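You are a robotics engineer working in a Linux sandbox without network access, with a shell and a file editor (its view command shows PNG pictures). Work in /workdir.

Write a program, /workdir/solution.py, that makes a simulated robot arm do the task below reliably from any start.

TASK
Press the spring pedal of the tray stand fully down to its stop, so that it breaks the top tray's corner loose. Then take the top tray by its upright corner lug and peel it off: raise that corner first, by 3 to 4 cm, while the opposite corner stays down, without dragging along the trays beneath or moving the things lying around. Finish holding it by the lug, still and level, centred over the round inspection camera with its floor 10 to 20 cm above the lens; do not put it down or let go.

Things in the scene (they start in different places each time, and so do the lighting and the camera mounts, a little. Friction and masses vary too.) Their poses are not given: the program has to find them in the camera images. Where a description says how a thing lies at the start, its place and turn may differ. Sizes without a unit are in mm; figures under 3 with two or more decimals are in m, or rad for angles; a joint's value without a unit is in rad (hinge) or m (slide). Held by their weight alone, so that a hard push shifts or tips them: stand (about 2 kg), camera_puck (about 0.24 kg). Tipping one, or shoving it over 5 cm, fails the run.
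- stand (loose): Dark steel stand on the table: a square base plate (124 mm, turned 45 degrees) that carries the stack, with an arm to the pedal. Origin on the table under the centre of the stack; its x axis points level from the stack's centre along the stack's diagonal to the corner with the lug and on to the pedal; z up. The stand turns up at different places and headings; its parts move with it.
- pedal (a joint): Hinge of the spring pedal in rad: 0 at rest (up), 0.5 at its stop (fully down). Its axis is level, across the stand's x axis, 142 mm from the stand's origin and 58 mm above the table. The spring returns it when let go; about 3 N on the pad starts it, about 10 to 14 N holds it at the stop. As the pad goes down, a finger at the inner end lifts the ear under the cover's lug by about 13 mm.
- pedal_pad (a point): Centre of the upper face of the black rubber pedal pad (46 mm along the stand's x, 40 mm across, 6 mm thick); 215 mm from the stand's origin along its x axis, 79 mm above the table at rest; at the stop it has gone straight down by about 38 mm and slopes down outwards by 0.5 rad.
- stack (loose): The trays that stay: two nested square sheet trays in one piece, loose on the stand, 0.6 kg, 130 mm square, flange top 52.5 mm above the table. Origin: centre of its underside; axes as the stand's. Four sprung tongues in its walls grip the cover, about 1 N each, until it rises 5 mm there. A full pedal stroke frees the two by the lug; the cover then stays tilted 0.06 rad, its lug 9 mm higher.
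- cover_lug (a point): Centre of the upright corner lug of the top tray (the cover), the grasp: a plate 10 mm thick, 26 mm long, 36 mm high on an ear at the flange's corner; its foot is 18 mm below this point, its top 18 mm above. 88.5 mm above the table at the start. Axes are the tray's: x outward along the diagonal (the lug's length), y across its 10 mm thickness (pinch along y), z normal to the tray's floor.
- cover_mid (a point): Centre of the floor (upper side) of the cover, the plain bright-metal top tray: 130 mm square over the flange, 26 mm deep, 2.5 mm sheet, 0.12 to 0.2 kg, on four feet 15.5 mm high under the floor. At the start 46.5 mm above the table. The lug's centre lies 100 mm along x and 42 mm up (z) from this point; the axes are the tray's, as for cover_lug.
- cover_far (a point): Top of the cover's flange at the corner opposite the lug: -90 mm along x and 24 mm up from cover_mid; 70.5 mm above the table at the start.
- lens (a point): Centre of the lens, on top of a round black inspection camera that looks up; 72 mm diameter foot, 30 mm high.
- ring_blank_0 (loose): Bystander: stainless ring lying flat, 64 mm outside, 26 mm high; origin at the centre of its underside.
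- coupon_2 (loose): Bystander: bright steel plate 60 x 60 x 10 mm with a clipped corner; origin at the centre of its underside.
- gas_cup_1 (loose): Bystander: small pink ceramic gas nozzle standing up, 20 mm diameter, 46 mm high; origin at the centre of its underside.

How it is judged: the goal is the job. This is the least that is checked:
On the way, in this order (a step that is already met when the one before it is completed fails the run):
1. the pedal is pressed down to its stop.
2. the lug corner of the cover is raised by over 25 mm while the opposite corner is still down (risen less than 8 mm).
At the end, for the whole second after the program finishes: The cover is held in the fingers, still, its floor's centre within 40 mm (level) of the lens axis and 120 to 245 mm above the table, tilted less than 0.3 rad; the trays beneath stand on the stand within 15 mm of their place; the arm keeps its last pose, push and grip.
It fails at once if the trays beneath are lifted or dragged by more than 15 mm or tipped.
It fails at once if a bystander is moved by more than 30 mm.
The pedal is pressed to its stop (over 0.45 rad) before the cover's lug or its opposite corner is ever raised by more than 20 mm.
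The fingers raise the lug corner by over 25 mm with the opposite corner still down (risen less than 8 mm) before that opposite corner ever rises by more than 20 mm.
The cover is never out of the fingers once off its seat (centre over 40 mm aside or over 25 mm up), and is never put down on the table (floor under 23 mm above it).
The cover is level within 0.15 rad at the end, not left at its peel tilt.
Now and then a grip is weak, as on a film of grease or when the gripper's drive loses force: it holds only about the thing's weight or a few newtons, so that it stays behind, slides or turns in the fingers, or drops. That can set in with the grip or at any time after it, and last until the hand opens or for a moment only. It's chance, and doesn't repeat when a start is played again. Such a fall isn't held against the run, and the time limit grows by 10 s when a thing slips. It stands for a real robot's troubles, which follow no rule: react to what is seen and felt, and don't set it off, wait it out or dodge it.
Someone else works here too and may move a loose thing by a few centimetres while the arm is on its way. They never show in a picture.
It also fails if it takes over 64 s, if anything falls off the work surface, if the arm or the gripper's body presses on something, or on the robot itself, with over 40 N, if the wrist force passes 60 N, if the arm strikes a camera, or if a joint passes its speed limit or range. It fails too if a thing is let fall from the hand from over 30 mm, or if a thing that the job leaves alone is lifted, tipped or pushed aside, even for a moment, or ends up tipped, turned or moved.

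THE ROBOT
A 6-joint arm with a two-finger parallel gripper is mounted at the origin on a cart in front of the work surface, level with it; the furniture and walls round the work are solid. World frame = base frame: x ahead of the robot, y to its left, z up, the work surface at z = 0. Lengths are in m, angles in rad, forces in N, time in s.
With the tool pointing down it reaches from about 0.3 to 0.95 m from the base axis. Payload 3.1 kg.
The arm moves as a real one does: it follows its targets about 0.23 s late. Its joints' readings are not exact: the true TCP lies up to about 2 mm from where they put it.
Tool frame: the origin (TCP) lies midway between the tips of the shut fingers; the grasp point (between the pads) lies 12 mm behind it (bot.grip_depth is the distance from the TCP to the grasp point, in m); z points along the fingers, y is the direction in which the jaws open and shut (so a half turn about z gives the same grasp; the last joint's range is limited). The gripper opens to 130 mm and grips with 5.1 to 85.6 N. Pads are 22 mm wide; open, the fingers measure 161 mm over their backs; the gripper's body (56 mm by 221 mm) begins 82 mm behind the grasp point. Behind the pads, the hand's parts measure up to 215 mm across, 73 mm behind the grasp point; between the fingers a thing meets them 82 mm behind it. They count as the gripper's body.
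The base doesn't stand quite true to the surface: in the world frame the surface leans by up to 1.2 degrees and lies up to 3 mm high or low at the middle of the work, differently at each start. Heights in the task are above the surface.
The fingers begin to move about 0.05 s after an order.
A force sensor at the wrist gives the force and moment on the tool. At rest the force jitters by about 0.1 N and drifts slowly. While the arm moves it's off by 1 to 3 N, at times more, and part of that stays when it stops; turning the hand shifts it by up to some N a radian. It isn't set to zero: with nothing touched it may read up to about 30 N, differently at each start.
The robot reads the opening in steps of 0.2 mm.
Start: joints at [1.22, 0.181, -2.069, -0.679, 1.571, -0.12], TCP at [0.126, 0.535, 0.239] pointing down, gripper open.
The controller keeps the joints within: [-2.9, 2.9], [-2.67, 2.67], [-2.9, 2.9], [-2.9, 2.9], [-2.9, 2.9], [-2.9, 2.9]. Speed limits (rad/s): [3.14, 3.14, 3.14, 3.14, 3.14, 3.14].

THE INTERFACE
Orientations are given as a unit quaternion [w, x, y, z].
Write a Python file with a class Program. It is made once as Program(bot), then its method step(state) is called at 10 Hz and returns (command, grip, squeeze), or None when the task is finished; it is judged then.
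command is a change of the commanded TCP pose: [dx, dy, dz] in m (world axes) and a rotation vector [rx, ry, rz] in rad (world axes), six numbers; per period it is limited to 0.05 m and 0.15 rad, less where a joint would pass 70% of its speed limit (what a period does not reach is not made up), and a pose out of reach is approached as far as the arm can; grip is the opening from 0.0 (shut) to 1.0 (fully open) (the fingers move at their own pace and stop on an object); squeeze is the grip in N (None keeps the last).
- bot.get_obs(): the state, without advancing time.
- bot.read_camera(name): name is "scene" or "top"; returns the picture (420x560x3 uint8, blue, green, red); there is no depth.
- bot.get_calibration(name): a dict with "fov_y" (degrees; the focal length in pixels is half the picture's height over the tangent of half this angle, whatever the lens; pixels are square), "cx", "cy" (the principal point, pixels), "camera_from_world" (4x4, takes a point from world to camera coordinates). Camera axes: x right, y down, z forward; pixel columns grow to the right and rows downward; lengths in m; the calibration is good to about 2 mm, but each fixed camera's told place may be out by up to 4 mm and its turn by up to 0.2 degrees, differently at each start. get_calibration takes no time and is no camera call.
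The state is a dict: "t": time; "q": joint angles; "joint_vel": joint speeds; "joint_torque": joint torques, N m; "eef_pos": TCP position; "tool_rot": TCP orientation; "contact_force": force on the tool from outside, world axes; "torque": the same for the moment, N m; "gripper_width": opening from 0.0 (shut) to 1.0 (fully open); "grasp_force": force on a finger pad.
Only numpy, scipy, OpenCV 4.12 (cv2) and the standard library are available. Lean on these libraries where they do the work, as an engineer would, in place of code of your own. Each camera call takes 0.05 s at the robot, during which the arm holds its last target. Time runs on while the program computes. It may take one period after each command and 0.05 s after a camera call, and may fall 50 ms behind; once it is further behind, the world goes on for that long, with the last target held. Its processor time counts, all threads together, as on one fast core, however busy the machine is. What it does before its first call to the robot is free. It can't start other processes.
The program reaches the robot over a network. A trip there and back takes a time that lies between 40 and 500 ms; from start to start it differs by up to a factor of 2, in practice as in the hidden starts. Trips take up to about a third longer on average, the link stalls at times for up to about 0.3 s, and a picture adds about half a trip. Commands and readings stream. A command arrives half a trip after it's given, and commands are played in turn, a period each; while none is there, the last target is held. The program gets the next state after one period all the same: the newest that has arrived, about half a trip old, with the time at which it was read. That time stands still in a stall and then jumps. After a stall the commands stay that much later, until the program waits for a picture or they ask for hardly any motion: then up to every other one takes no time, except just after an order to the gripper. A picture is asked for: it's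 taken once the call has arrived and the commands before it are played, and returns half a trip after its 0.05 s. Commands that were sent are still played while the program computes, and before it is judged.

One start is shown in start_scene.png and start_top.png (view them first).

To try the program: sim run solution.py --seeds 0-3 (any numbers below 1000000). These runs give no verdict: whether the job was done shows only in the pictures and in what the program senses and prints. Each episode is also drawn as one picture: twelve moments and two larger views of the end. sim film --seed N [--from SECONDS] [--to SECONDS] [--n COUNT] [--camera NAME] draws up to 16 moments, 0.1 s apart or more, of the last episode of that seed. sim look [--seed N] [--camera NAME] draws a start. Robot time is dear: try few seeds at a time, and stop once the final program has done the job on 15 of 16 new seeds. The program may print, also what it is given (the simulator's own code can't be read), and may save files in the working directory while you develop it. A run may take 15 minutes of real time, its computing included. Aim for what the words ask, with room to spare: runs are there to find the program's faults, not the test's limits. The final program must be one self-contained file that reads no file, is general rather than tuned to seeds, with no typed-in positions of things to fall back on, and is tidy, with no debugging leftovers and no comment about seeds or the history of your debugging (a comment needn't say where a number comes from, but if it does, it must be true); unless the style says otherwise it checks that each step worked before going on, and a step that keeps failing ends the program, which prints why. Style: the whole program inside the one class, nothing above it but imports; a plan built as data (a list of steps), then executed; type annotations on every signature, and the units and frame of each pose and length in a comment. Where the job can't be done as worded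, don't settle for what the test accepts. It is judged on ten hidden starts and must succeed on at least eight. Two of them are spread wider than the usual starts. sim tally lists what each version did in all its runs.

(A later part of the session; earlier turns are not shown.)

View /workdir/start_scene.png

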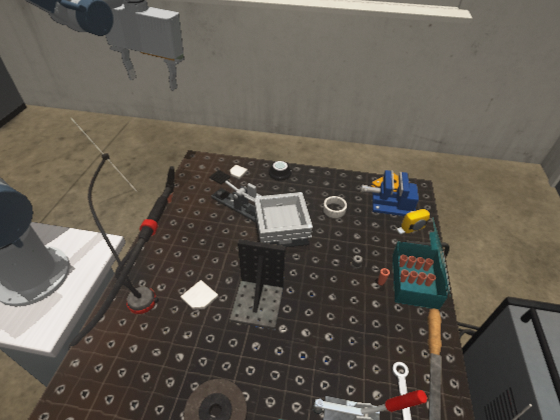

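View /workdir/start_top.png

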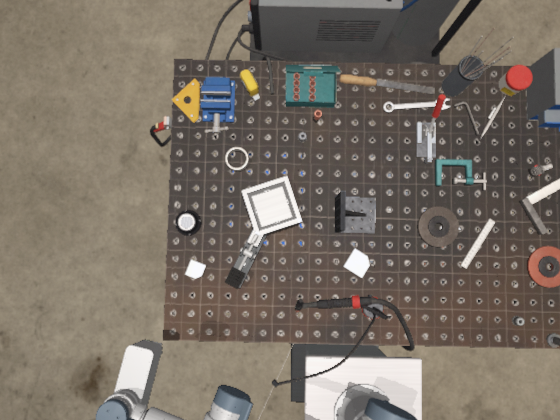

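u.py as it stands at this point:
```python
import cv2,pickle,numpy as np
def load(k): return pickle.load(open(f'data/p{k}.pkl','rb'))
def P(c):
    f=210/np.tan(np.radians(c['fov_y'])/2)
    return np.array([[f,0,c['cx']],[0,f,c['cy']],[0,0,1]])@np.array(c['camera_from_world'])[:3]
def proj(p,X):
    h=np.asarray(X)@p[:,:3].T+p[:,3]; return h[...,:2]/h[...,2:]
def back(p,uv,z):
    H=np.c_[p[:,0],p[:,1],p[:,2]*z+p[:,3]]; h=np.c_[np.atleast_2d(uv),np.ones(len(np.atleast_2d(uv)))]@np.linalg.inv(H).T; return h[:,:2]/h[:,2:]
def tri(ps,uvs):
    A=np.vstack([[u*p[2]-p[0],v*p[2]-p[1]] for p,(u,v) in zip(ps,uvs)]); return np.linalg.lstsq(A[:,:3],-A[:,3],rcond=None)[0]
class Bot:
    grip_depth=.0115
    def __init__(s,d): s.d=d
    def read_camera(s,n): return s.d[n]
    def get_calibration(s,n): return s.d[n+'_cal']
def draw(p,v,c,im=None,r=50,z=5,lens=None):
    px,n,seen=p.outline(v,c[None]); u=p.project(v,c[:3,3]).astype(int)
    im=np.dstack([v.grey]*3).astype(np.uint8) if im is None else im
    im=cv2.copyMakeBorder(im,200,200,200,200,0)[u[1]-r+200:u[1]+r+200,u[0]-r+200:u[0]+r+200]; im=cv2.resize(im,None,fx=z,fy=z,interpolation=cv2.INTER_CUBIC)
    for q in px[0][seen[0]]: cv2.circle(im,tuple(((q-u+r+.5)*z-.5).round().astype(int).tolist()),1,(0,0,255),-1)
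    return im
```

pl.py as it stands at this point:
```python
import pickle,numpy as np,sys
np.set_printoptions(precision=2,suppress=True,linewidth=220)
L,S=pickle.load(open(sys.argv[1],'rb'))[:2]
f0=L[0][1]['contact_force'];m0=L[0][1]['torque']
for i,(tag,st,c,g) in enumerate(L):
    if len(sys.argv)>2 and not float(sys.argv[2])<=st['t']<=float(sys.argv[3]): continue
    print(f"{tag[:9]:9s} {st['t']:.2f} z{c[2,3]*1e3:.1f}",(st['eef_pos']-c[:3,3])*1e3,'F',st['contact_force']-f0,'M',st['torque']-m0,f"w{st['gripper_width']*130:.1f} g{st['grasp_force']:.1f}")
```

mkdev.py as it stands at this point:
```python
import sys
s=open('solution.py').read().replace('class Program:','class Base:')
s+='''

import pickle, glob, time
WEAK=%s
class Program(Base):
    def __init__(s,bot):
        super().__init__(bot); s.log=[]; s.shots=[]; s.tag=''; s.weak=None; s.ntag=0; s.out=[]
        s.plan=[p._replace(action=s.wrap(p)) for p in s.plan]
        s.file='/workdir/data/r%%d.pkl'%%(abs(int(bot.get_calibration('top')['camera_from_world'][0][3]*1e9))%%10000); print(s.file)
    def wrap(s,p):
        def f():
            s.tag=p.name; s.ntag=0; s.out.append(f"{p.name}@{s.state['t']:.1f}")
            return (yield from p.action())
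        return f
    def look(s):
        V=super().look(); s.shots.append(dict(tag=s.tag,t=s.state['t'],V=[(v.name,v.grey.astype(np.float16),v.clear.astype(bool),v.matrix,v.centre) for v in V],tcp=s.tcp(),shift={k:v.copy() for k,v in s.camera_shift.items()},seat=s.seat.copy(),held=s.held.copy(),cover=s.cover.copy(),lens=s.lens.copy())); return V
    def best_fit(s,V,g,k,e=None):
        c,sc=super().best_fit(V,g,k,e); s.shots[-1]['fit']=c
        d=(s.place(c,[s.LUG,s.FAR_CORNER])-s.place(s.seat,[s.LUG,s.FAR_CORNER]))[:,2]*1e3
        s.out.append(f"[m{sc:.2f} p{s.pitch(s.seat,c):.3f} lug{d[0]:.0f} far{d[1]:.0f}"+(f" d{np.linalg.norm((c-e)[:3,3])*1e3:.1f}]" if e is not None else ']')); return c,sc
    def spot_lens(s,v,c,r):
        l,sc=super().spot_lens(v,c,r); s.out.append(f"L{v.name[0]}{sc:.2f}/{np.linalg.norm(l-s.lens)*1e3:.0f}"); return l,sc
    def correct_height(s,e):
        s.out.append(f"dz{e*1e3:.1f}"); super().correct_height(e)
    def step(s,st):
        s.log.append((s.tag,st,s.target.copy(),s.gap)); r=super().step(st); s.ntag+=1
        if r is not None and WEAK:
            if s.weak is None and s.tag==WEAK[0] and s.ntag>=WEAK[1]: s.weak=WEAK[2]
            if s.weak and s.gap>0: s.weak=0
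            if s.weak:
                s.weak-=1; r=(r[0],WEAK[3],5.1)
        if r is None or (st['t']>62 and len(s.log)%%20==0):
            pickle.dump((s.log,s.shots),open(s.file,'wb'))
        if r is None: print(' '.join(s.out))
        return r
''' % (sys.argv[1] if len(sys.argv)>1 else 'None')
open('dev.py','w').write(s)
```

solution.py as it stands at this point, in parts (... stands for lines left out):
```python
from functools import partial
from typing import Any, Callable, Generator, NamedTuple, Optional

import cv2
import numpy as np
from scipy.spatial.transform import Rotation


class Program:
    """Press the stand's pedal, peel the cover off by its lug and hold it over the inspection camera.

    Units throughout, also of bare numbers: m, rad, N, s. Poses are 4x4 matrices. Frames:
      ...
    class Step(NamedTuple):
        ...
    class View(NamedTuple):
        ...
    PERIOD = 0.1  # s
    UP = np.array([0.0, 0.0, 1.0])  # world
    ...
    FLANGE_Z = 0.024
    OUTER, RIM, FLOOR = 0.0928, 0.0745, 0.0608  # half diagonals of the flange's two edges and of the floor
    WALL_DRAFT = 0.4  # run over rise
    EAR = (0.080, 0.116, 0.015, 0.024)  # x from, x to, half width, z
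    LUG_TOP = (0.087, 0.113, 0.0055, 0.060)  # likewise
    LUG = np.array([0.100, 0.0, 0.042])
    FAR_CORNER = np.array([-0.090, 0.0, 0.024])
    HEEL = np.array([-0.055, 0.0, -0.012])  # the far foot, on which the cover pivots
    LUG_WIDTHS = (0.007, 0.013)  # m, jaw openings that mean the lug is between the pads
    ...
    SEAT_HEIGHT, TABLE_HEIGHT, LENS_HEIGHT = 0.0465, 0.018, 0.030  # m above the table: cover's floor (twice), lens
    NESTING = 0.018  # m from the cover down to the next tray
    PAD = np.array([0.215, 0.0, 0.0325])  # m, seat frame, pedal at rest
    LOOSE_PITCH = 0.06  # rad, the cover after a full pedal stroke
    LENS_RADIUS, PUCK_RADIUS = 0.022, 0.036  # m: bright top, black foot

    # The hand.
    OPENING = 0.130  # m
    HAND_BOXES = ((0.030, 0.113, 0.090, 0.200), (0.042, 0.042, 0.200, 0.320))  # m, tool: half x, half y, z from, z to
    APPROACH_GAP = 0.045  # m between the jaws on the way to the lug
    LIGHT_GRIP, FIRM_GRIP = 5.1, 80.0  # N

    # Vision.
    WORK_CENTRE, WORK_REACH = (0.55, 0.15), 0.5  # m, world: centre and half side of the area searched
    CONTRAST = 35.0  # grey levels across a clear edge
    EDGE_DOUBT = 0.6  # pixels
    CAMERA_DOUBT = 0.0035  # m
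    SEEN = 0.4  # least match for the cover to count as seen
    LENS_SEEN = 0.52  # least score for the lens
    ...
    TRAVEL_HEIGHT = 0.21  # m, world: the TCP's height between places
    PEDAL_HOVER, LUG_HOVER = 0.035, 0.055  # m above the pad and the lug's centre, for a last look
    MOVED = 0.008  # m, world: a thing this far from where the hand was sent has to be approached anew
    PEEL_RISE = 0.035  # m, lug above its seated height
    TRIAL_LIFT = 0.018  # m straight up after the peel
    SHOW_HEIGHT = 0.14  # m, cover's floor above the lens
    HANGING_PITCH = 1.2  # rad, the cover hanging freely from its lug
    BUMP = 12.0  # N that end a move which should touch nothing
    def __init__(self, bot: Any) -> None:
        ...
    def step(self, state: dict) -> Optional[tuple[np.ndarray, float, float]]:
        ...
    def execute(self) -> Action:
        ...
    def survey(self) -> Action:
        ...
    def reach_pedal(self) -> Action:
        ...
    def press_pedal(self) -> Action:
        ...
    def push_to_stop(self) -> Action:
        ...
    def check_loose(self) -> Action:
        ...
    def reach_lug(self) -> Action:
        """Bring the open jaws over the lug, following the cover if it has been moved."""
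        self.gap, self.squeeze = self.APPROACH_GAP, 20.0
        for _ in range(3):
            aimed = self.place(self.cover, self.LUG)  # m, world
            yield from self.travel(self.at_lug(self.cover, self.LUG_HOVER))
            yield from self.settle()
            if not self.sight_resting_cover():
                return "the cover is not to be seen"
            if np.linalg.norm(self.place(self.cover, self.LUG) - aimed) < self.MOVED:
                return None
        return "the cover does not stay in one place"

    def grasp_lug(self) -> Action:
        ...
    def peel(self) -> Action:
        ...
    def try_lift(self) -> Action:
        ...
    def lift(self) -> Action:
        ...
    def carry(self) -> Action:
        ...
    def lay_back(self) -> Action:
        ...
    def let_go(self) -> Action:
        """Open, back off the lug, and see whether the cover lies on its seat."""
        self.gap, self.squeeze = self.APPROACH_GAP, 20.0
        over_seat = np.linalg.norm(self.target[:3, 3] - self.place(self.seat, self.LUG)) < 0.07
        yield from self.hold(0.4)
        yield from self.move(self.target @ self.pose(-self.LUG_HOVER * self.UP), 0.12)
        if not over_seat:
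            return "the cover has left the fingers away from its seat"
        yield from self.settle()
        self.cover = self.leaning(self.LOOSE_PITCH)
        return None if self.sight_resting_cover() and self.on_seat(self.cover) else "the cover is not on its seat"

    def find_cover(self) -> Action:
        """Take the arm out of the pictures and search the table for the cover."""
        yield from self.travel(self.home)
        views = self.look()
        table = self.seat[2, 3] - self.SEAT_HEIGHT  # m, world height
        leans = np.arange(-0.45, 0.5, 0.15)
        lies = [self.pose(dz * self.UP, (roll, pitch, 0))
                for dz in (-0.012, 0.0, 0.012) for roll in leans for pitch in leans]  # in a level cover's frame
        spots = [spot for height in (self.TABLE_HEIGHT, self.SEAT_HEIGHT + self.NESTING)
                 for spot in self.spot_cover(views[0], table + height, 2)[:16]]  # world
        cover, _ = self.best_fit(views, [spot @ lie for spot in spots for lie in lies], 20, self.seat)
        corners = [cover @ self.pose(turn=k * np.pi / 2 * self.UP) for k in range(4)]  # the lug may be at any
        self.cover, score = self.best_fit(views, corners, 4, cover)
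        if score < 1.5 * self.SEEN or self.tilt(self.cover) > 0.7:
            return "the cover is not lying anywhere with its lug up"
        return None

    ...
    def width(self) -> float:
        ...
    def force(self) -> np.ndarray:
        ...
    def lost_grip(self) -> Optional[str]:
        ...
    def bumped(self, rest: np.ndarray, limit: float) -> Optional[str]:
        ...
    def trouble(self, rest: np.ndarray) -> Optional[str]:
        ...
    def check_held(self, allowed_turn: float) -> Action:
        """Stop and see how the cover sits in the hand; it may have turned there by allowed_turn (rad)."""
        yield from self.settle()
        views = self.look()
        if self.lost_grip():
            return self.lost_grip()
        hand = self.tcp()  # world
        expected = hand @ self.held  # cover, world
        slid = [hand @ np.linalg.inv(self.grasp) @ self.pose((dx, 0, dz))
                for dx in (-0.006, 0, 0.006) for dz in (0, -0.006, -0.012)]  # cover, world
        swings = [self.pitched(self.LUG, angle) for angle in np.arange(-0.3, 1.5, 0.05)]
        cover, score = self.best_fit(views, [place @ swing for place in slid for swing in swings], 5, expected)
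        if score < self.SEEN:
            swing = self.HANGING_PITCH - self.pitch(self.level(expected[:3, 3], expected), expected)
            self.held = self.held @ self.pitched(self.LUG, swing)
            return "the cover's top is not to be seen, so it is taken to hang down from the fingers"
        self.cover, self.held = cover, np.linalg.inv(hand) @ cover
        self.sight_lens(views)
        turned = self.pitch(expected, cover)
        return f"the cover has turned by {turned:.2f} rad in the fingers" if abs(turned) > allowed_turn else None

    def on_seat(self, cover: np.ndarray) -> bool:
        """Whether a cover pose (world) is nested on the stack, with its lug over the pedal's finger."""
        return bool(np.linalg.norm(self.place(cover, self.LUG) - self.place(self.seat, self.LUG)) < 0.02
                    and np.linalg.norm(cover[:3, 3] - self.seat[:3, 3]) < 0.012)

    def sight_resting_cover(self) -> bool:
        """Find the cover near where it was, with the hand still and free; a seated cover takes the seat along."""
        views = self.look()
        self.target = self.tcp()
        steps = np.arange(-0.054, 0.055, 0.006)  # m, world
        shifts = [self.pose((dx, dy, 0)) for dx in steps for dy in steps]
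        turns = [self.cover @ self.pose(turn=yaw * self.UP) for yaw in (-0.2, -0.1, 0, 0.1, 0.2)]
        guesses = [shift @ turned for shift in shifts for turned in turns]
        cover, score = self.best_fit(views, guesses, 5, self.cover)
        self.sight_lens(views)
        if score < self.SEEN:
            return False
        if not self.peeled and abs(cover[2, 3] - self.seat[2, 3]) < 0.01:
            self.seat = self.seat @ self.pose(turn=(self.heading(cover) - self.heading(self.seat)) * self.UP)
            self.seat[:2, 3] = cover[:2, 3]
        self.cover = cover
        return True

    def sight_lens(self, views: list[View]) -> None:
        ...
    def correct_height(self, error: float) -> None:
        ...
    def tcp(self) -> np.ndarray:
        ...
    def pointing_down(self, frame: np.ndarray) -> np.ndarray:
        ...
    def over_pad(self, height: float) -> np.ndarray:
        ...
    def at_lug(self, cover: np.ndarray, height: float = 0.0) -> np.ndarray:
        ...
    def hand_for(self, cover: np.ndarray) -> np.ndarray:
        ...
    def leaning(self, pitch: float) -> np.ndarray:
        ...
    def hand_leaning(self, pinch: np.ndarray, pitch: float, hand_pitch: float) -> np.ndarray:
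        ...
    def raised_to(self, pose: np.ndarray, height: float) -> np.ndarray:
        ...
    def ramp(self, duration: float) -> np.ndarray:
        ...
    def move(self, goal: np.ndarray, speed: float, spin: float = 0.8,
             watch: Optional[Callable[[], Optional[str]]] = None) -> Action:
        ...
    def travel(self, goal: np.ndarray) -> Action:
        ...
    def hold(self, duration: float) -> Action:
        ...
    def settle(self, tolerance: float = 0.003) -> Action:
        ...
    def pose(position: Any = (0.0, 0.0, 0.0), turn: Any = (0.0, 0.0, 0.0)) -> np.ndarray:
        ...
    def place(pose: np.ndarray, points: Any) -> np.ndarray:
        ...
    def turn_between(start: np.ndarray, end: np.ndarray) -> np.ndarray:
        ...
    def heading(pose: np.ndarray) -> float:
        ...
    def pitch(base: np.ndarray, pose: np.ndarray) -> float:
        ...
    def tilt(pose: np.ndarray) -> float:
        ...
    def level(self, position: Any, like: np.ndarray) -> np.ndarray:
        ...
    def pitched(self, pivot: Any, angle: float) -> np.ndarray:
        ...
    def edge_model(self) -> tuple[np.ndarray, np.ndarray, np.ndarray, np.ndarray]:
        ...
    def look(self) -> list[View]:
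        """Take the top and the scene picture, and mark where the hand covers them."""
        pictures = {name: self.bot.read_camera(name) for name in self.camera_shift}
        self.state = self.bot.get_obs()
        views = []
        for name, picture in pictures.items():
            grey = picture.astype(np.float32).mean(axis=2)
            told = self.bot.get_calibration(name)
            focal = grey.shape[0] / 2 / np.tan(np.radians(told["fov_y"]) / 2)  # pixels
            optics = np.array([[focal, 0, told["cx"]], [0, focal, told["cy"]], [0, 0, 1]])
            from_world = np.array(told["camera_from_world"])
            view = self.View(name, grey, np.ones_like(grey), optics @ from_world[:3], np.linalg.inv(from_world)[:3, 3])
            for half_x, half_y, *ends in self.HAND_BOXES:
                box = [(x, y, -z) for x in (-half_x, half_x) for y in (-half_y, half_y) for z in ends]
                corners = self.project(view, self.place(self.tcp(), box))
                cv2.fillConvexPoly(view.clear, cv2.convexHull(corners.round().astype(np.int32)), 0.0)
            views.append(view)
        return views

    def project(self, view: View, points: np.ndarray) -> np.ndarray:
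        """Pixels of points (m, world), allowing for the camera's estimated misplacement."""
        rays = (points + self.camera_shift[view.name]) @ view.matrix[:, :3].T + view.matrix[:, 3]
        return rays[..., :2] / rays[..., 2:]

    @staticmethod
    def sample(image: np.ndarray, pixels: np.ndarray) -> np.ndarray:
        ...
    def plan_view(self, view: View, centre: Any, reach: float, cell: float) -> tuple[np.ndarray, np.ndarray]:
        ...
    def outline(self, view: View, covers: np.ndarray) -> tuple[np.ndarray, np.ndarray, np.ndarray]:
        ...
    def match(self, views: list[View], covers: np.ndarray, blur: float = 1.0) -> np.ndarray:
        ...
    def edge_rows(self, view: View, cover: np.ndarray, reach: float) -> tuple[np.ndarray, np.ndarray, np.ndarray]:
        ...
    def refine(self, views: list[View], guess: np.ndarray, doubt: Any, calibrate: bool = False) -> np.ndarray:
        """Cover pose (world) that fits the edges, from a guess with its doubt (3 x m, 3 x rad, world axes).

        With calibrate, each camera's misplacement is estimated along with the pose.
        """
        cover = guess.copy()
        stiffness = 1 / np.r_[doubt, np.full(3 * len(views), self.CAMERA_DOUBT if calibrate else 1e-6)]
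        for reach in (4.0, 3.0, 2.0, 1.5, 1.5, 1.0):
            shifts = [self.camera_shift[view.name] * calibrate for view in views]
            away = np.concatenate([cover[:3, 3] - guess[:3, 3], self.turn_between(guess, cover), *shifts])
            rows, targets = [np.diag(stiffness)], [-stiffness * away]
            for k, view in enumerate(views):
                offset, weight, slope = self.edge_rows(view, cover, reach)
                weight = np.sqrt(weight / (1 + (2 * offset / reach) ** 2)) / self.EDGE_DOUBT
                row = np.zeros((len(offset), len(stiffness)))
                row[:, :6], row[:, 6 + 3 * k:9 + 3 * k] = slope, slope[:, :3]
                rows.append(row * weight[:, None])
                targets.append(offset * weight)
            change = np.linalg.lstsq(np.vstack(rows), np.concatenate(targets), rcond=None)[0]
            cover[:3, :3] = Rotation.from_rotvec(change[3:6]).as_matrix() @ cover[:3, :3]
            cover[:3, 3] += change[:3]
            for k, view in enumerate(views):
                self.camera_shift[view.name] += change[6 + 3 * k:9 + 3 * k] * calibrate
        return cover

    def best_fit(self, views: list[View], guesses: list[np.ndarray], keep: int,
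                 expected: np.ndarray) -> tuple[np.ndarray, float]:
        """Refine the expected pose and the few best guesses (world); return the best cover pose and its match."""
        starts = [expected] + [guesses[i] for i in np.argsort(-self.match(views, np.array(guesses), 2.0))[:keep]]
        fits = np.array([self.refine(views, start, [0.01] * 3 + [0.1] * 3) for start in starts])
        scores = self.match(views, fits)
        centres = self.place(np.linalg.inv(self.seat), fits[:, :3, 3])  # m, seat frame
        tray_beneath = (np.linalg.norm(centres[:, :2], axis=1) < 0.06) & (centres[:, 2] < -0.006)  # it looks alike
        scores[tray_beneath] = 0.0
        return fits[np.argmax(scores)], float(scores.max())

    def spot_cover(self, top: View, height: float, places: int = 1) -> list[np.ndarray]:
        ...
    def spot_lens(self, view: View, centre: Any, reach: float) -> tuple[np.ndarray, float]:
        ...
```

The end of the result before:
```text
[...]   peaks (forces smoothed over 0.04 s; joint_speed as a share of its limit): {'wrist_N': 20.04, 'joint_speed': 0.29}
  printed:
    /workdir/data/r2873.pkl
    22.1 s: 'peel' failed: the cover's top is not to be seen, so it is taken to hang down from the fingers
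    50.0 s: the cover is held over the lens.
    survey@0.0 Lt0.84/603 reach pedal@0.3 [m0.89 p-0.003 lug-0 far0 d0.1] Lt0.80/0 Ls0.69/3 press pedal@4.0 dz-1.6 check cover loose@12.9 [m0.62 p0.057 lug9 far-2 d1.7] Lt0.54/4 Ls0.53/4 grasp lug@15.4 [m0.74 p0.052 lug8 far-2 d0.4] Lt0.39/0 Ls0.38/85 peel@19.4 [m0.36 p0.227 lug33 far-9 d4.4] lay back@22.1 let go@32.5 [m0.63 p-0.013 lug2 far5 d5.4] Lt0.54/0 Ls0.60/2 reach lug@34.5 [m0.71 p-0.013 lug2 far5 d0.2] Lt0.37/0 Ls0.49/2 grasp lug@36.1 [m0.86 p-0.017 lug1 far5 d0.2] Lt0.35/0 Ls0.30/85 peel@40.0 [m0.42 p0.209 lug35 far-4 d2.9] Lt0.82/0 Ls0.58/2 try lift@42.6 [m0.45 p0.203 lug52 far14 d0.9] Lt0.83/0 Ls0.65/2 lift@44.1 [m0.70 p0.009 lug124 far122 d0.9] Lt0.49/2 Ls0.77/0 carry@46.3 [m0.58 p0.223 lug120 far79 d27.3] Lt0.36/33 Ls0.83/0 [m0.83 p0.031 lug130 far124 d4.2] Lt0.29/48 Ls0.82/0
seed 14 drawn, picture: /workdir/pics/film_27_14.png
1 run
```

```bash
cd /workdir; wc -l solution.py; cat > sh.py <<'E'
from u import *
import sys
from solution import *
def shots(f):
    L,S=pickle.load(open(f,'rb'))
    for s in S:
        p=Program(Bot(None)); p.camera_shift=s['shift']; p.seat=s['seat']
        s['V']=[p.View(n,g.astype(np.float32),c.astype(np.float32),m,ce) for n,g,c,m,ce in s['V']]
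        yield p,s
if __name__=='__main__':
    o=[]
    for a in sys.argv[1:]:
        f,idx=a.split(':'); A=list(shots(f'data/r{f}.pkl'))
        for i in map(int,idx.split(',')):
            p,s=A[i]; im=np.vstack([draw(p,v,s['fit'],r=44) for v in s['V']]); cv2.putText(im,f"{f} {s['tag']} {s['t']:.1f}",(5,20),0,.7,(0,255,0),2); o.append(im)
    while len(o)%4: o.append(0*o[0])
    cv2.imwrite('z.png',np.vstack([np.hstack(o[i:i+4]) for i in range(0,len(o),4)]))
E
python sh.py 2873:2,4,5,9,11 6896:6,7 8832:7; python pl.py data/r6896.pkl 26 33.2 | awk 'NR%2' | cut -c1-130
```

View /workdir/z.png

```text
765 solution.py
lay back  26.43 z203.8 [-0.04  0.01 -0.06] F [-0.07  0.41 -1.71] M [-0.01  0.18  0.34] w10.0 g5.1
lay back  26.62 z203.8 [-0.02  0.   -0.05] F [-0.05  0.37 -1.64] M [-0.01  0.16  0.35] w10.0 g5.1
lay back  26.82 z220.9 [ -0.01  -0.   -16.66] F [-0.21  0.56 -2.05] M [-0.02  0.16  0.36] w10.0 g5.1
lay back  27.02 z226.6 [ -4.02   0.99 -13.  ] F [ 0.64  0.6  -1.36] M [-0.02  0.18  0.35] w10.0 g5.1
lay back  27.23 z226.6 [-23.06  10.96  -2.6 ] F [-0.77  0.64 -1.39] M [-0.    0.22  0.34] w10.0 g5.1
lay back  27.43 z226.6 [-29.47  14.13   0.9 ] F [-0.65  0.61 -1.05] M [0.01 0.22 0.34] w10.0 g5.1
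lay back  27.62 z226.6 [-10.27   3.04   0.38] F [ 0.07 -0.18 -2.01] M [-0.26  0.    0.33] w10.0 g5.1
lay back  27.82 z226.6 [-2.18  0.77 -0.06] F [-0.27  0.77 -1.6 ] M [0.02 0.18 0.35] w10.0 g5.1
lay back  28.02 z226.6 [-0.48  0.2  -0.06] F [-0.22  0.34 -1.73] M [0.01 0.18 0.34] w10.0 g5.1
lay back  28.23 z224.3 [-0.23  0.13  2.15] F [-0.31  0.26 -1.49] M [0.01 0.18 0.34] w10.0 g5.1
lay back  28.42 z218.0 [0.05 0.19 7.37] F [-0.33  0.28 -1.75] M [0.01 0.22 0.34] w10.0 g5.1
lay back  28.62 z209.0 [ 0.65  0.39 11.76] F [-0.17  0.18 -1.5 ] M [0.02 0.18 0.34] w10.0 g5.1
lay back  28.82 z199.5 [ 0.2   0.13 12.79] F [-0.29  0.29 -1.39] M [0.02 0.19 0.34] w10.0 g5.1
lay back  29.02 z191.6 [ 0.07  0.03 11.76] F [-0.03  0.32 -1.31] M [0.01 0.2  0.34] w10.0 g5.1
lay back  29.23 z187.2 [-0.02 -0.01  7.53] F [-0.97  0.3  -1.31] M [0.02 0.21 0.34] w10.0 g5.1
lay back  29.43 z186.4 [ 0.49 -0.14  3.17] F [-0.63  0.7  -0.15] M [-0.02  0.11  0.34] w10.0 g5.1
lay back  29.62 z184.8 [ 1.91 -0.85  2.36] F [-0.28  0.45 -0.16] M [-0.01  0.1   0.35] w10.0 g5.1
lay back  29.82 z181.4 [ 4.26 -2.18  4.04] F [-0.21  0.33 -0.03] M [-0.    0.08  0.35] w10.0 g5.1
lay back  30.02 z176.5 [ 6.15 -2.88  6.33] F [ 0.15  0.54 -0.44] M [-0.01  0.09  0.34] w10.0 g5.1
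lay back  30.23 z169.9 [ 7.31 -3.26  8.45] F [-0.48  0.67 -0.4 ] M [-0.03  0.11  0.34] w10.0 g5.1
lay back  30.43 z160.7 [ 5.67 -2.6  11.76] F [-0.48  0.05 -0.14] M [-0.03  0.12  0.33] w10.0 g5.1
lay back  30.62 z151.1 [ 4.94 -2.17 13.12] F [-0.64  0.17 -0.16] M [-0.03  0.09  0.34] w10.0 g5.1
lay back  30.82 z141.7 [ 4.9  -2.22 13.11] F [-0.15  0.75 -0.8 ] M [-0.14  0.05  0.3 ] w10.0 g5.1
lay back  31.02 z133.0 [ 4.95 -2.09 12.52] F [ 0.02  0.16 -0.63] M [-0.13  0.06  0.3 ] w10.0 g5.1
lay back  31.23 z125.1 [ 4.98 -1.49 11.61] F [ 0.4   1.2  -0.04] M [0.05 0.02 0.4 ] w10.0 g5.1
lay back  31.42 z117.1 [ 6.63 -1.87 11.89] F [-0.17  0.97  1.08] M [0.09 0.03 0.42] w10.0 g5.1
lay back  31.62 z109.6 [ 6.19 -1.99 11.2 ] F [-0.01  0.87  0.25] M [ 0.11 -0.03  0.43] w10.0 g5.1
lay back  31.82 z103.0 [ 6.56 -2.2  12.5 ] F [0.26 0.73 0.54] M [0.08 0.01 0.44] w10.0 g5.1
lay back  32.02 z97.7 [ 5.44 -2.12 10.97] F [-0.28  0.85  0.23] M [ 0.07 -0.04  0.45] w10.0 g5.1
lay back  32.22 z94.0 [ 4.12 -2.    8.37] F [-0.39  0.6   0.52] M [ 0.07 -0.01  0.43] w10.0 g5.1
lay back  32.42 z92.1 [ 2.7  -1.64  5.09] F [-0.31  0.96  0.28] M [ 0.06 -0.04  0.44] w10.0 g5.1
lay back  32.58 z91.9 [ 1.58 -1.18  2.52] F [ 0.38  1.02 -0.13] M [-0.02 -0.07  0.41] w10.0 g5.1
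lay back  32.83 z91.9 [ 0.33 -0.5   0.31] F [ 0.25  0.01 -0.13] M [-0.13 -0.07  0.36] w10.0 g5.1
let go    33.02 z91.9 [ 0.14 -0.2   0.04] F [-0.05  0.    0.09] M [-0.16 -0.1   0.35] w10.0 g20.0
Traceback (most recent call last):
  File "/workdir/sh.py", line 15, in <module>
    p,s=A[i]; im=np.vstack([draw(p,v,s['fit'],r=44) for v in s['V']]); cv2.putText(im,f"{f} {s['tag']} {s['t']:.1f}",(5,20),0,.7,(0,255,0),2); o.append(im)
                                     ~^^^^^^^
KeyError: 'fit'
```

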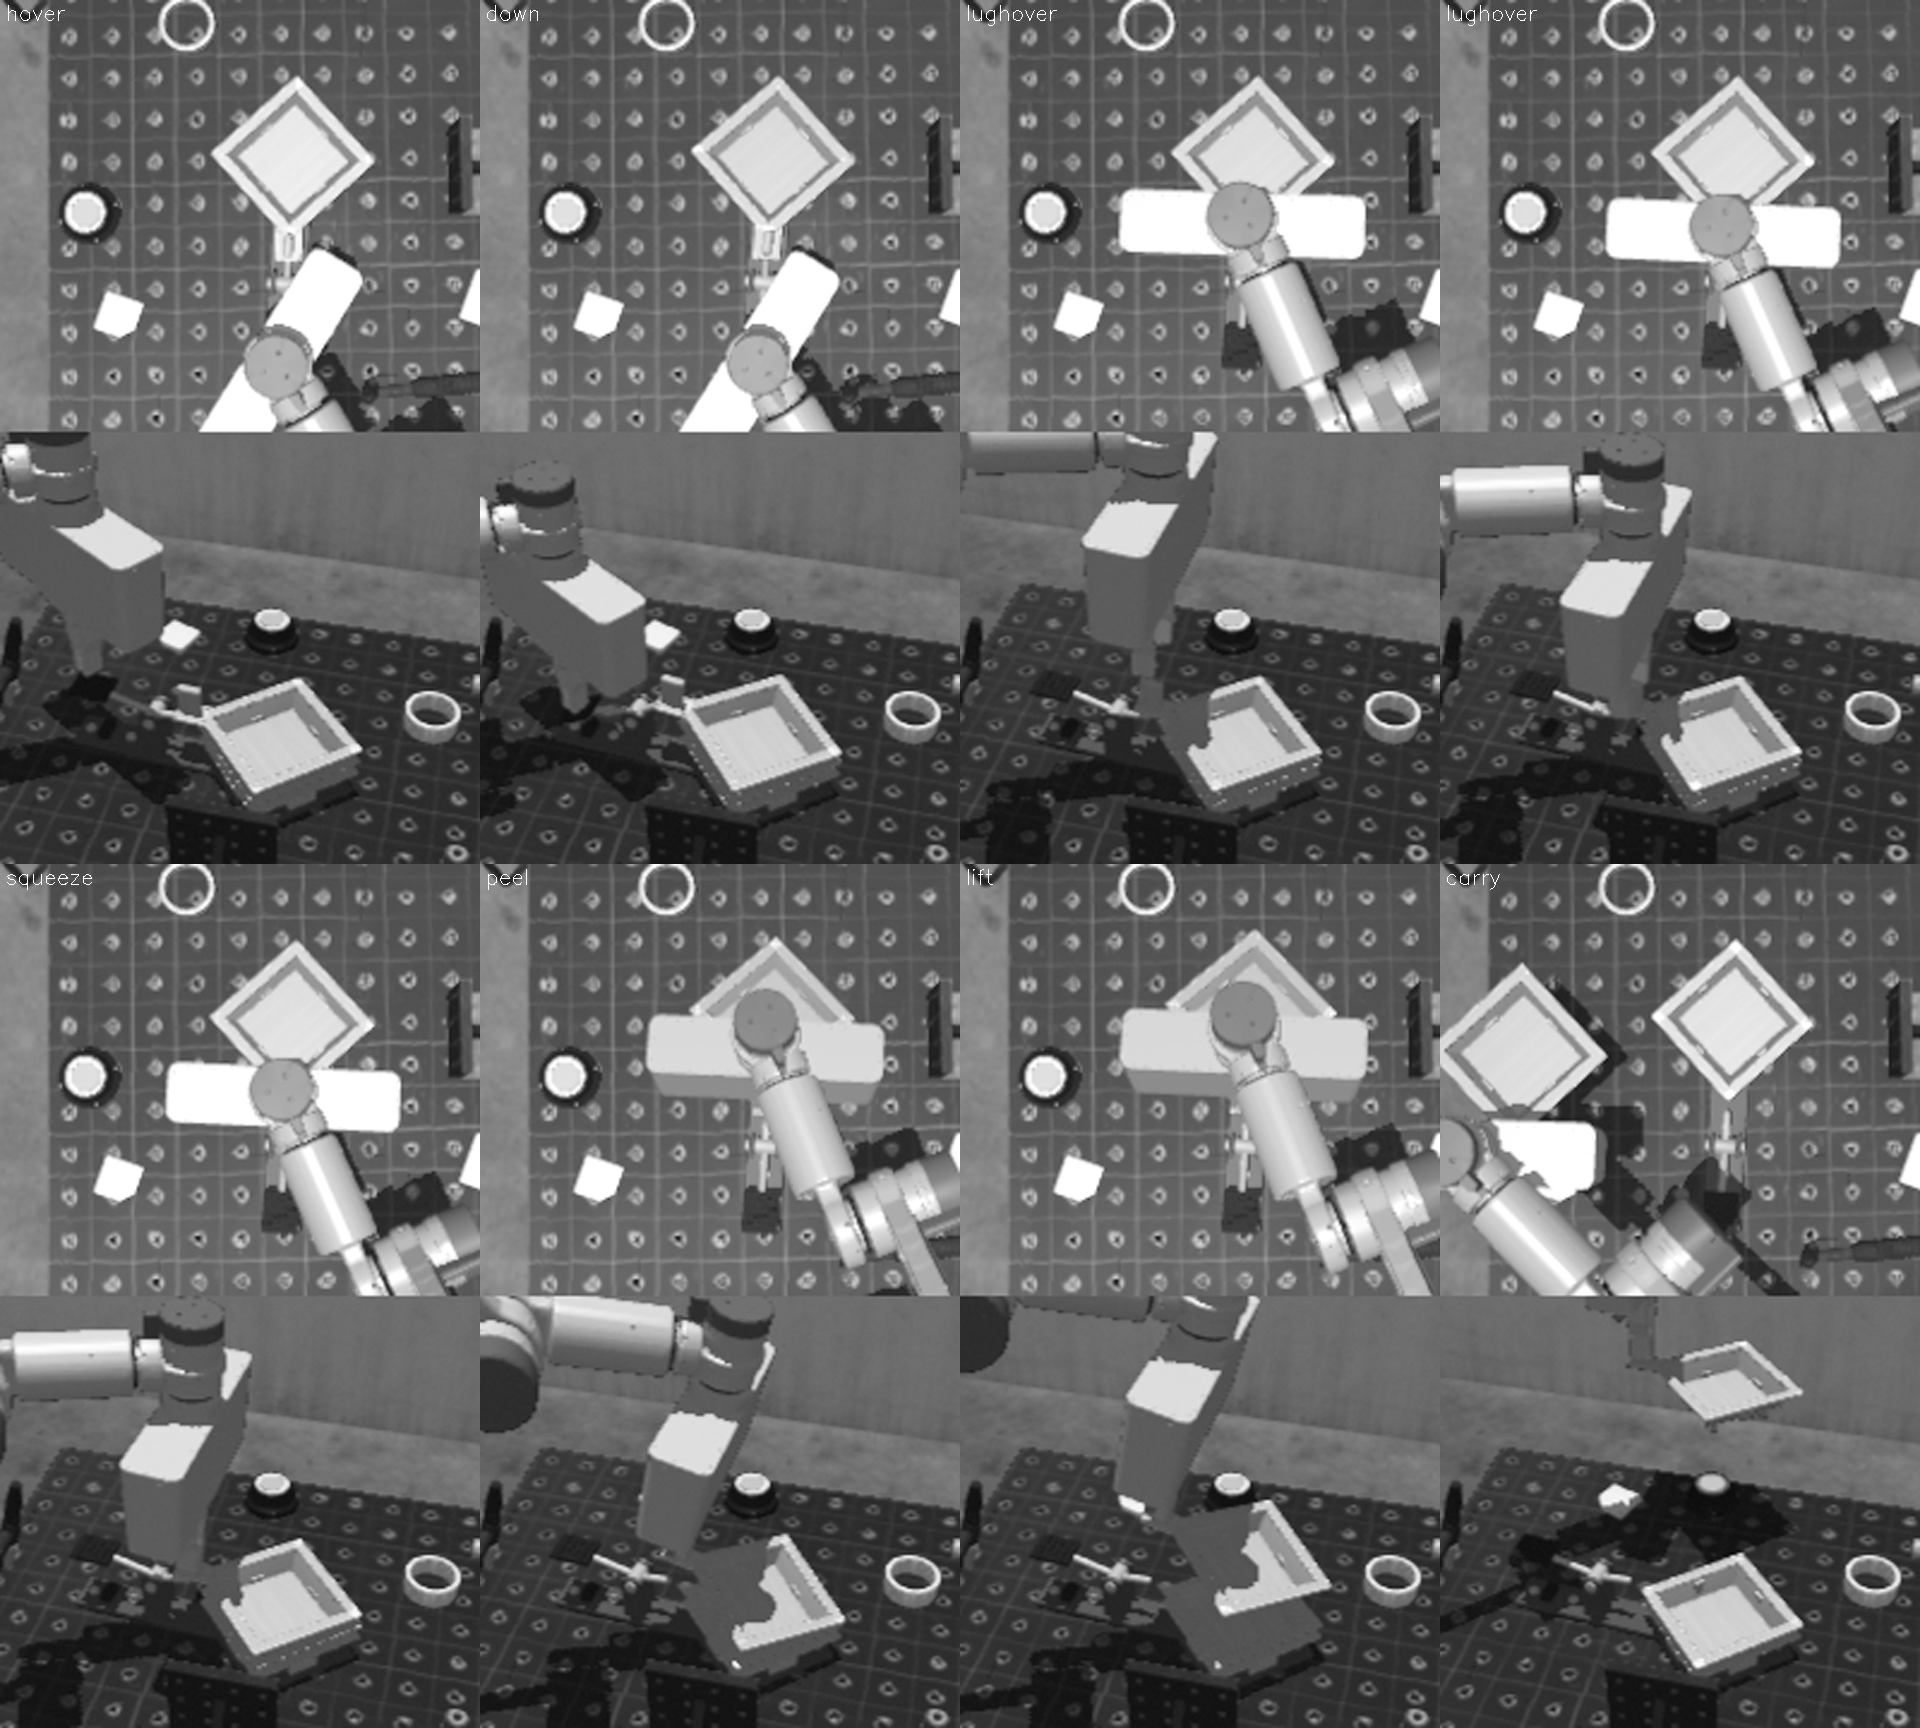

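```bash
cd /workdir; python sh.py 2873:2,4,5,9,11 6896:6,7 8832:8; grep -n "    def " solution.py | awk '{print $3}' | cut -d'(' -f1 | sort | uniq -d
```

View /workdir/z.png

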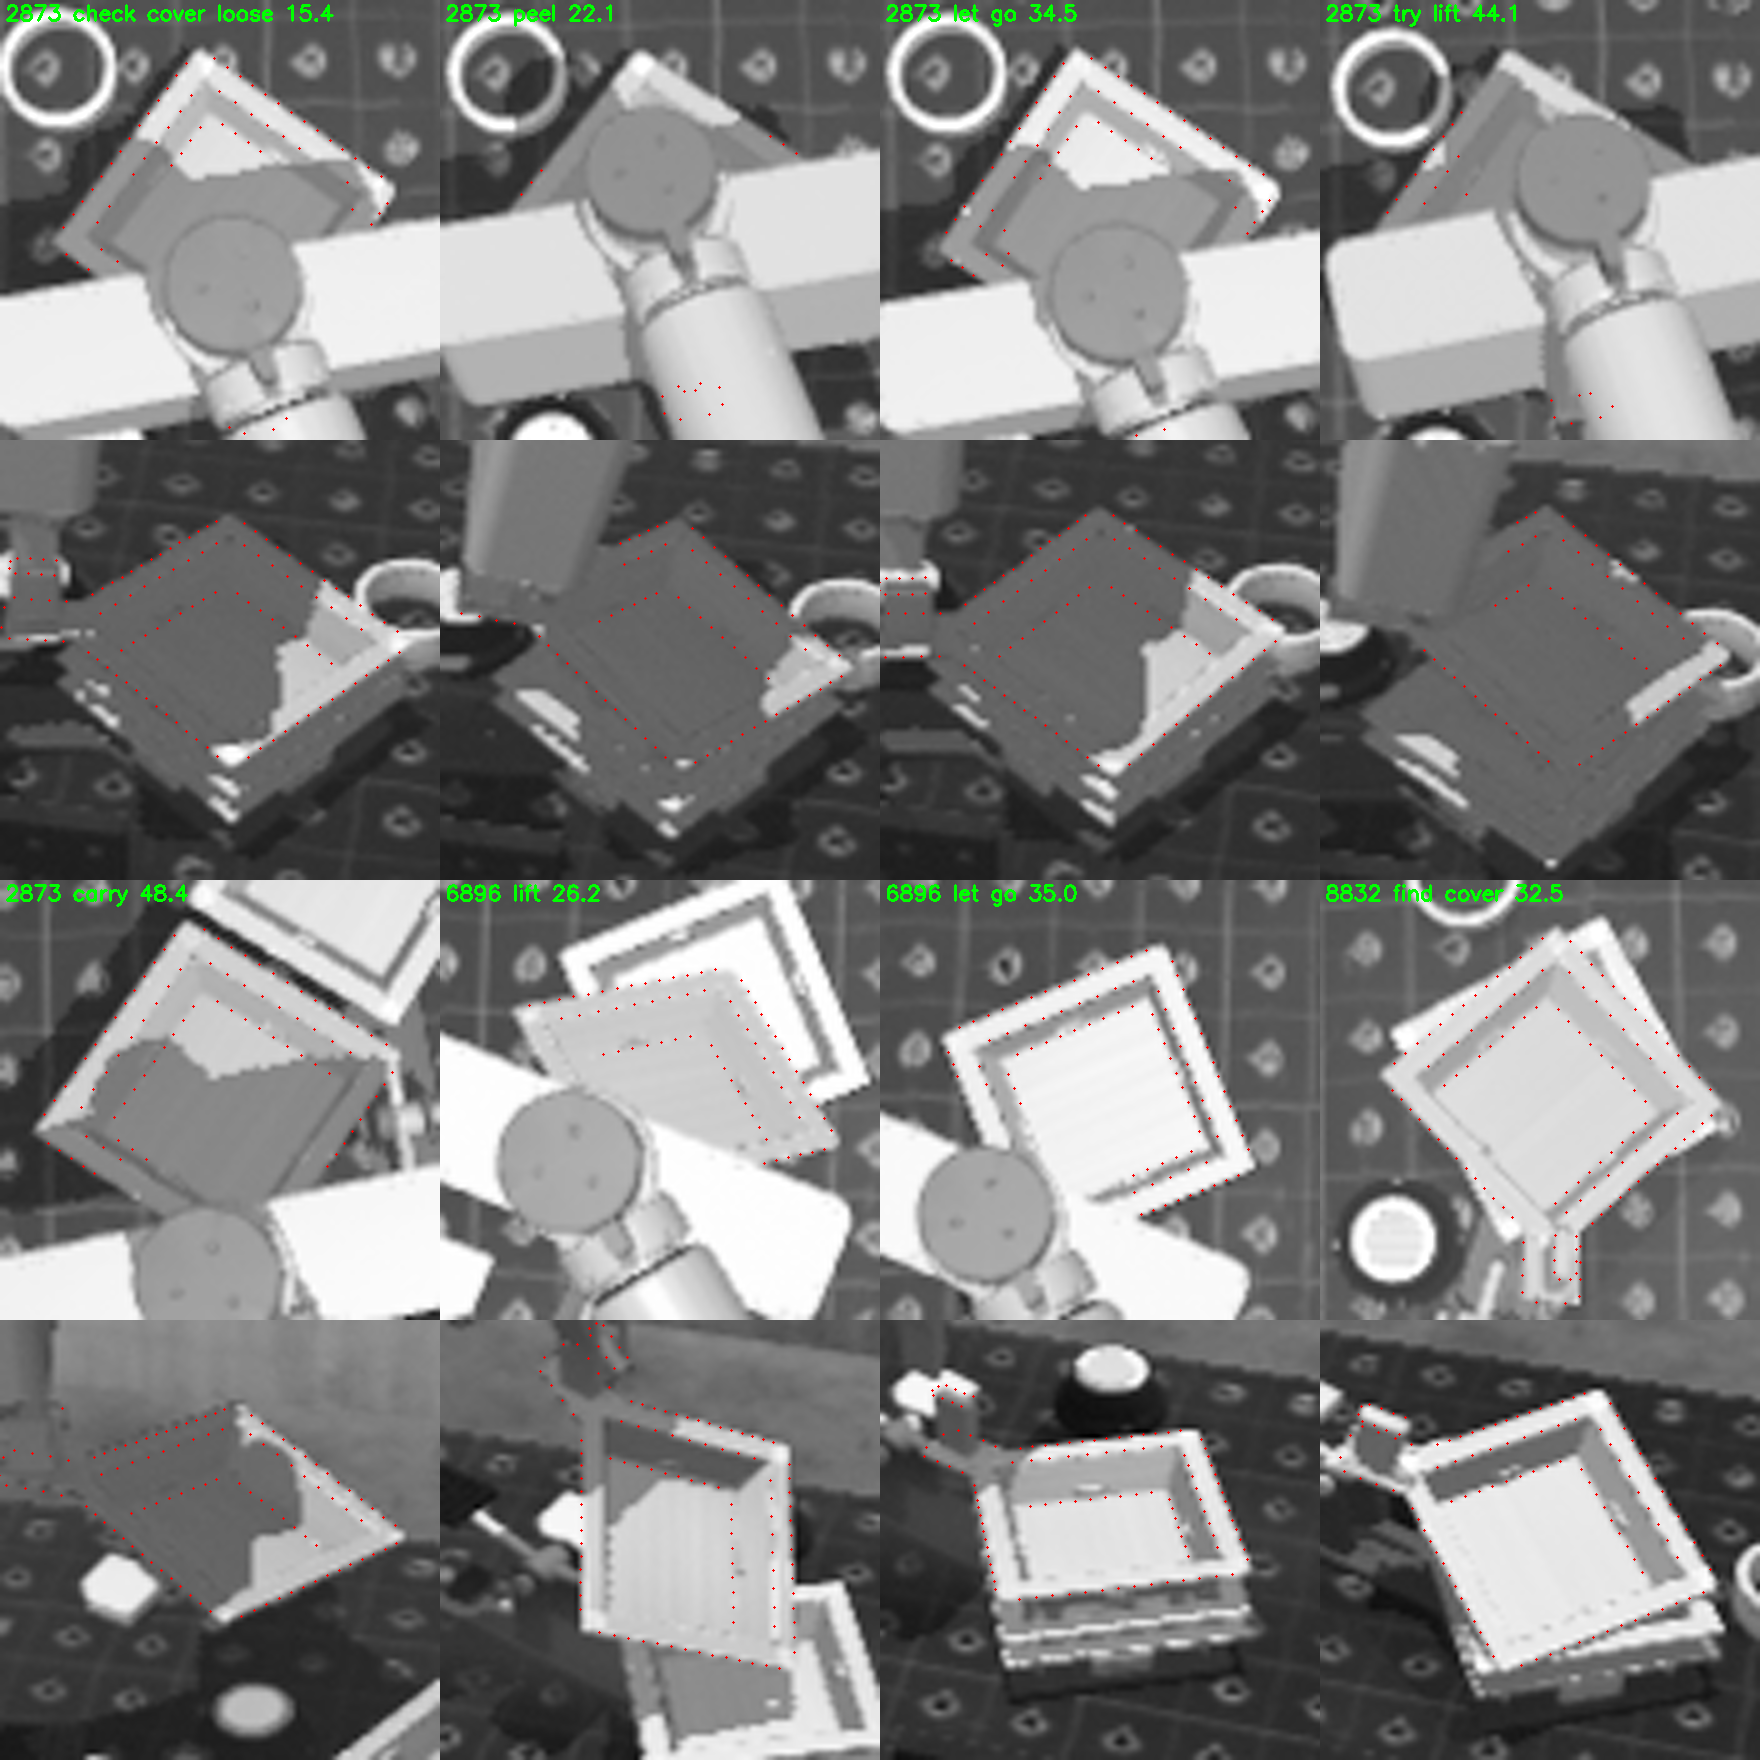

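```bash
cd /workdir; cat > ed.py <<'E'
s=open('solution.py').read()
def R(a,b,n=1):
    global s
    assert s.count(a)==n,(a,s.count(a))
    s=s.replace(a,b)
def B(a,b,new):
    global s
    i=s.index(a);j=s.index(b,i);s=s[:i]+new+s[j:]
def W(): open('solution.py','w').write(s)
E
python - <<'E'
from ed import *
B('    HAND_BOXES','    APPROACH_GAP','''    BODY = (0.030, 0.113, 0.090, 0.185)  # m, tool frame: half x, half y, from and to behind the TCP
    WRIST = (0.037, 0.185, 0.290)  # m, tool frame: radius, from and to behind the TCP
''')
B('            for half_x, half_y, *ends','            views.append(view)','''            self.mask_hand(view)
''')
R('''    def project(''','''    def mask_hand(self, view: View) -> None:
        """Mark the pixels that the gripper's body and the wrist cover."""
        (half_x, half_y, *body_ends), (radius, *wrist_ends) = self.BODY, self.WRIST
        body = [(x, y, -z) for x in (-half_x, half_x) for y in (-half_y, half_y) for z in body_ends]  # m, tool frame
        wrist = [(radius * np.cos(a), radius * np.sin(a), -z) for a in np.arange(12) * np.pi / 6 for z in wrist_ends]
        for part in (body, wrist):
            corners = self.project(view, self.place(self.tcp(), part))
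            cv2.fillConvexPoly(view.clear, cv2.convexHull(corners.round().astype(np.int32)), 0.0)

    def project(''')
R('(3 x m, 3 x rad, world axes)','(3 x m, 3 x rad, its own axes)')
R('''        stiffness = 1 / np.r_[doubt, np.full(3 * len(views), self.CAMERA_DOUBT if calibrate else 1e-6)]
''','''        doubts = np.r_[doubt, np.full(3 * len(views), self.CAMERA_DOUBT if calibrate else 1e-6)]
        prior = block_diag(guess[:3, :3].T, guess[:3, :3].T, np.eye(3 * len(views))) / doubts[:, None]
''')
R('[np.diag(stiffness)], [-stiffness * away]','[prior], [-prior @ away]')
R('len(stiffness)','len(doubts)')
R('from scipy.spatial','from scipy.linalg import block_diag\nfrom scipy.spatial')
R('''                 expected: np.ndarray) -> tuple[np.ndarray, float]:
''','''                 expected: np.ndarray, doubt: Any) -> tuple[np.ndarray, float]:
''')
R('self.refine(views, start, [0.01] * 3 + [0.1] * 3)','self.refine(views, start, doubt)')
R('''        scores[tray_beneath] = 0.0
        return fits[np.argmax(scores)], float(scores.max())''','''        scores[tray_beneath] = 0.0
        best = int(np.argmax(scores)) if scores.max() > scores[0] + 0.04 else 0  # a near tie goes to the expected
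        return fits[best], float(scores[best])''')
R('20, self.seat)','20, self.seat, self.FALLEN_DOUBT)')
R('4, cover)','4, cover, self.FALLEN_DOUBT)')
R('5, self.cover)','5, self.cover, self.RESTING_DOUBT)')
R('''        cover, score = self.best_fit(views, [place @ swing for place in slid for swing in swings], 5, expected)
''','''        guesses = [place @ swing for place in slid for swing in swings]
        cover, score = self.best_fit(views, guesses, 5, expected, self.HELD_DOUBT)
''')
R('''        cover, _ = self.best_fit(views, [spot @ lie for spot in spots for lie in lies], 20''','''        guesses = [spot @ lie for spot in spots for lie in lies]
        cover, _ = self.best_fit(views, guesses, 20''')
R('''    SEEN = ''','''    HELD_DOUBT = (0.003, 0.002, 0.003, 0.012, 0.03, 0.015)  # m along and rad about the cover's axes, of a guess
    RESTING_DOUBT = (0.01, 0.01, 0.004, 0.03, 0.05, 0.1)  # likewise
    FALLEN_DOUBT = (0.01, 0.01, 0.01, 0.1, 0.1, 0.1)  # likewise
    SEEN = ''')
R('''        if score < self.SEEN:
            swing''','''        if score < self.SEEN and self.hand_at_seat():
            return "the cover is not to be seen"
        if score < self.SEEN:
            swing''')
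R('over_seat = np.linalg.norm(self.target[:3, 3] - self.place(self.seat, self.LUG)) < 0.07','at_seat = self.hand_at_seat()')
R('if not over_seat','if not at_seat')
R('''    def sight_resting_cover''','''    def hand_at_seat(self) -> bool:
        """Whether the hand is so near the seated lug's place that a held cover is still partly in the stack."""
        return bool(np.linalg.norm(self.target[:3, 3] - self.place(self.seat, self.LUG)) < 0.07)

    def sight_resting_cover''')
W()
E
sed -i 's/def best_fit(s,V,g,k,e=None):/def best_fit(s,V,g,k,e,db):/; s/super().best_fit(V,g,k,e)/super().best_fit(V,g,k,e,db)/' mkdev.py
cat > st.py <<'E'
from sh import *
import glob
for f in sorted(glob.glob('data/r*.pkl')):
    out=[]
    for p,s in shots(f):
        if 'fit' not in s or s['tag'] not in('peel','try lift','lift','carry'): continue
        p.tcp=lambda:s['tcp']
        for v in s['V']: v.clear[:]=1; p.mask_hand(v)
        e=s['tcp']@s['held']
        sw=np.arange(-.3,1.5,.05)
        G=[e@p.pose((dx,0,dz))@p.pitched(p.LUG,a) for dx in(-.006,0,.006) for dz in (0,-.006,-.012) for a in sw]
        c,sc=p.best_fit(s['V'],G,5,e,p.HELD_DOUBT); t=p.pitch(e,c)
        Wg=[g for g in G if abs(p.pitch(e,g)-t)>.2]; 
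        fits=np.array([p.refine(s['V'],Wg[i],p.HELD_DOUBT) for i in np.argsort(-p.match(s['V'],np.array(Wg),2.))[:5]]); w=p.match(s['V'],fits).max()
        out.append(f"{s['tag'][:3]} {sc:.2f}/{w:.2f} t{t:+.3f}")
    print(f[5:-4],' | '.join(out))
E
python st.py
```

```text
r000 pee 0.69/0.51 t+0.014 | try 0.68/0.51 t+0.002 | lif 0.90/0.91 t+0.005 | car 0.84/0.84 t+0.002 | car 0.80/0.76 t-0.000 | car 0.85/0.84 t+0.001 | car 0.82/0.77 t-0.001
r203 pee 0.78/0.76 t+0.003 | try 0.64/0.31 t+0.099 | pee 0.76/0.27 t-0.002 | try 0.78/0.45 t-0.003 | lif 0.84/0.84 t+0.012 | car 0.84/0.84 t+0.008
r2873 pee 0.47/0.33 t-0.004 | pee 0.47/0.27 t+0.005 | try 0.49/0.17 t+0.009 | lif 0.68/0.36 t-0.000 | car 0.59/0.57 t+0.202 | car 0.84/0.85 t+0.019
r4103 pee 0.90/0.89 t+0.003 | try 0.88/0.87 t-0.000 | lif 0.89/0.89 t+0.007 | car 0.89/0.89 t+0.005
r413 pee 0.77/0.19 t+0.002 | try 0.72/0.69 t+0.001 | lif 0.96/0.96 t+0.006 | car 0.94/0.94 t+0.007
r5297 pee 0.92/0.91 t+0.002 | try 0.91/0.91 t-0.005 | lif 0.94/0.94 t+0.017 | car 0.93/0.93 t+0.005
r6300 pee 0.85/0.85 t+0.007 | try 0.93/0.92 t+0.002 | lif 0.87/0.86 t+0.001 | car 0.92/0.91 t+0.004
r6502 pee 0.94/0.94 t+0.005 | try 0.95/0.73 t-0.002 | lif 0.97/0.97 t+0.001 | car 0.94/0.94 t+0.004
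r6844 pee 0.76/0.73 t+0.003 | try 0.76/0.75 t+0.004 | lif 0.84/0.83 t+0.001 | try 0.75/0.47 t+0.004 | lif 0.85/0.86 t+0.002 | car 0.87/0.87 t+0.003
r6896 pee 0.90/0.90 t+0.005 | try 0.83/0.70 t-0.002 | lif 0.46/0.38 t+0.732 | pee 0.87/0.86 t+0.005 | try 0.83/0.73 t-0.005 | lif 0.89/0.88 t+0.006 | car 0.94/0.94 t-0.000
r6908 pee 0.94/0.94 t+0.004 | try 0.96/0.79 t-0.001 | lif 0.94/0.89 t-0.001 | car 0.95/0.95 t+0.007
r8594 pee 0.84/0.83 t+0.003 | try 0.87/0.69 t-0.004 | lif 0.89/0.89 t+0.007 | car 0.27/0.23 t+0.859 | pee 0.85/0.84 t+0.006 | try 0.87/0.73 t-0.008 | lif 0.87/0.87 t+0.009 | car 0.88/0.88 t-0.002
r8832 pee 0.88/0.87 t+0.010 | try 0.84/0.66 t-0.004 | lif 0.88/0.89 t+0.004 | try 0.89/0.88 t+0.003 | lif 0.87/0.63 t-0.000 | car 0.89/0.89 t+0.003
```

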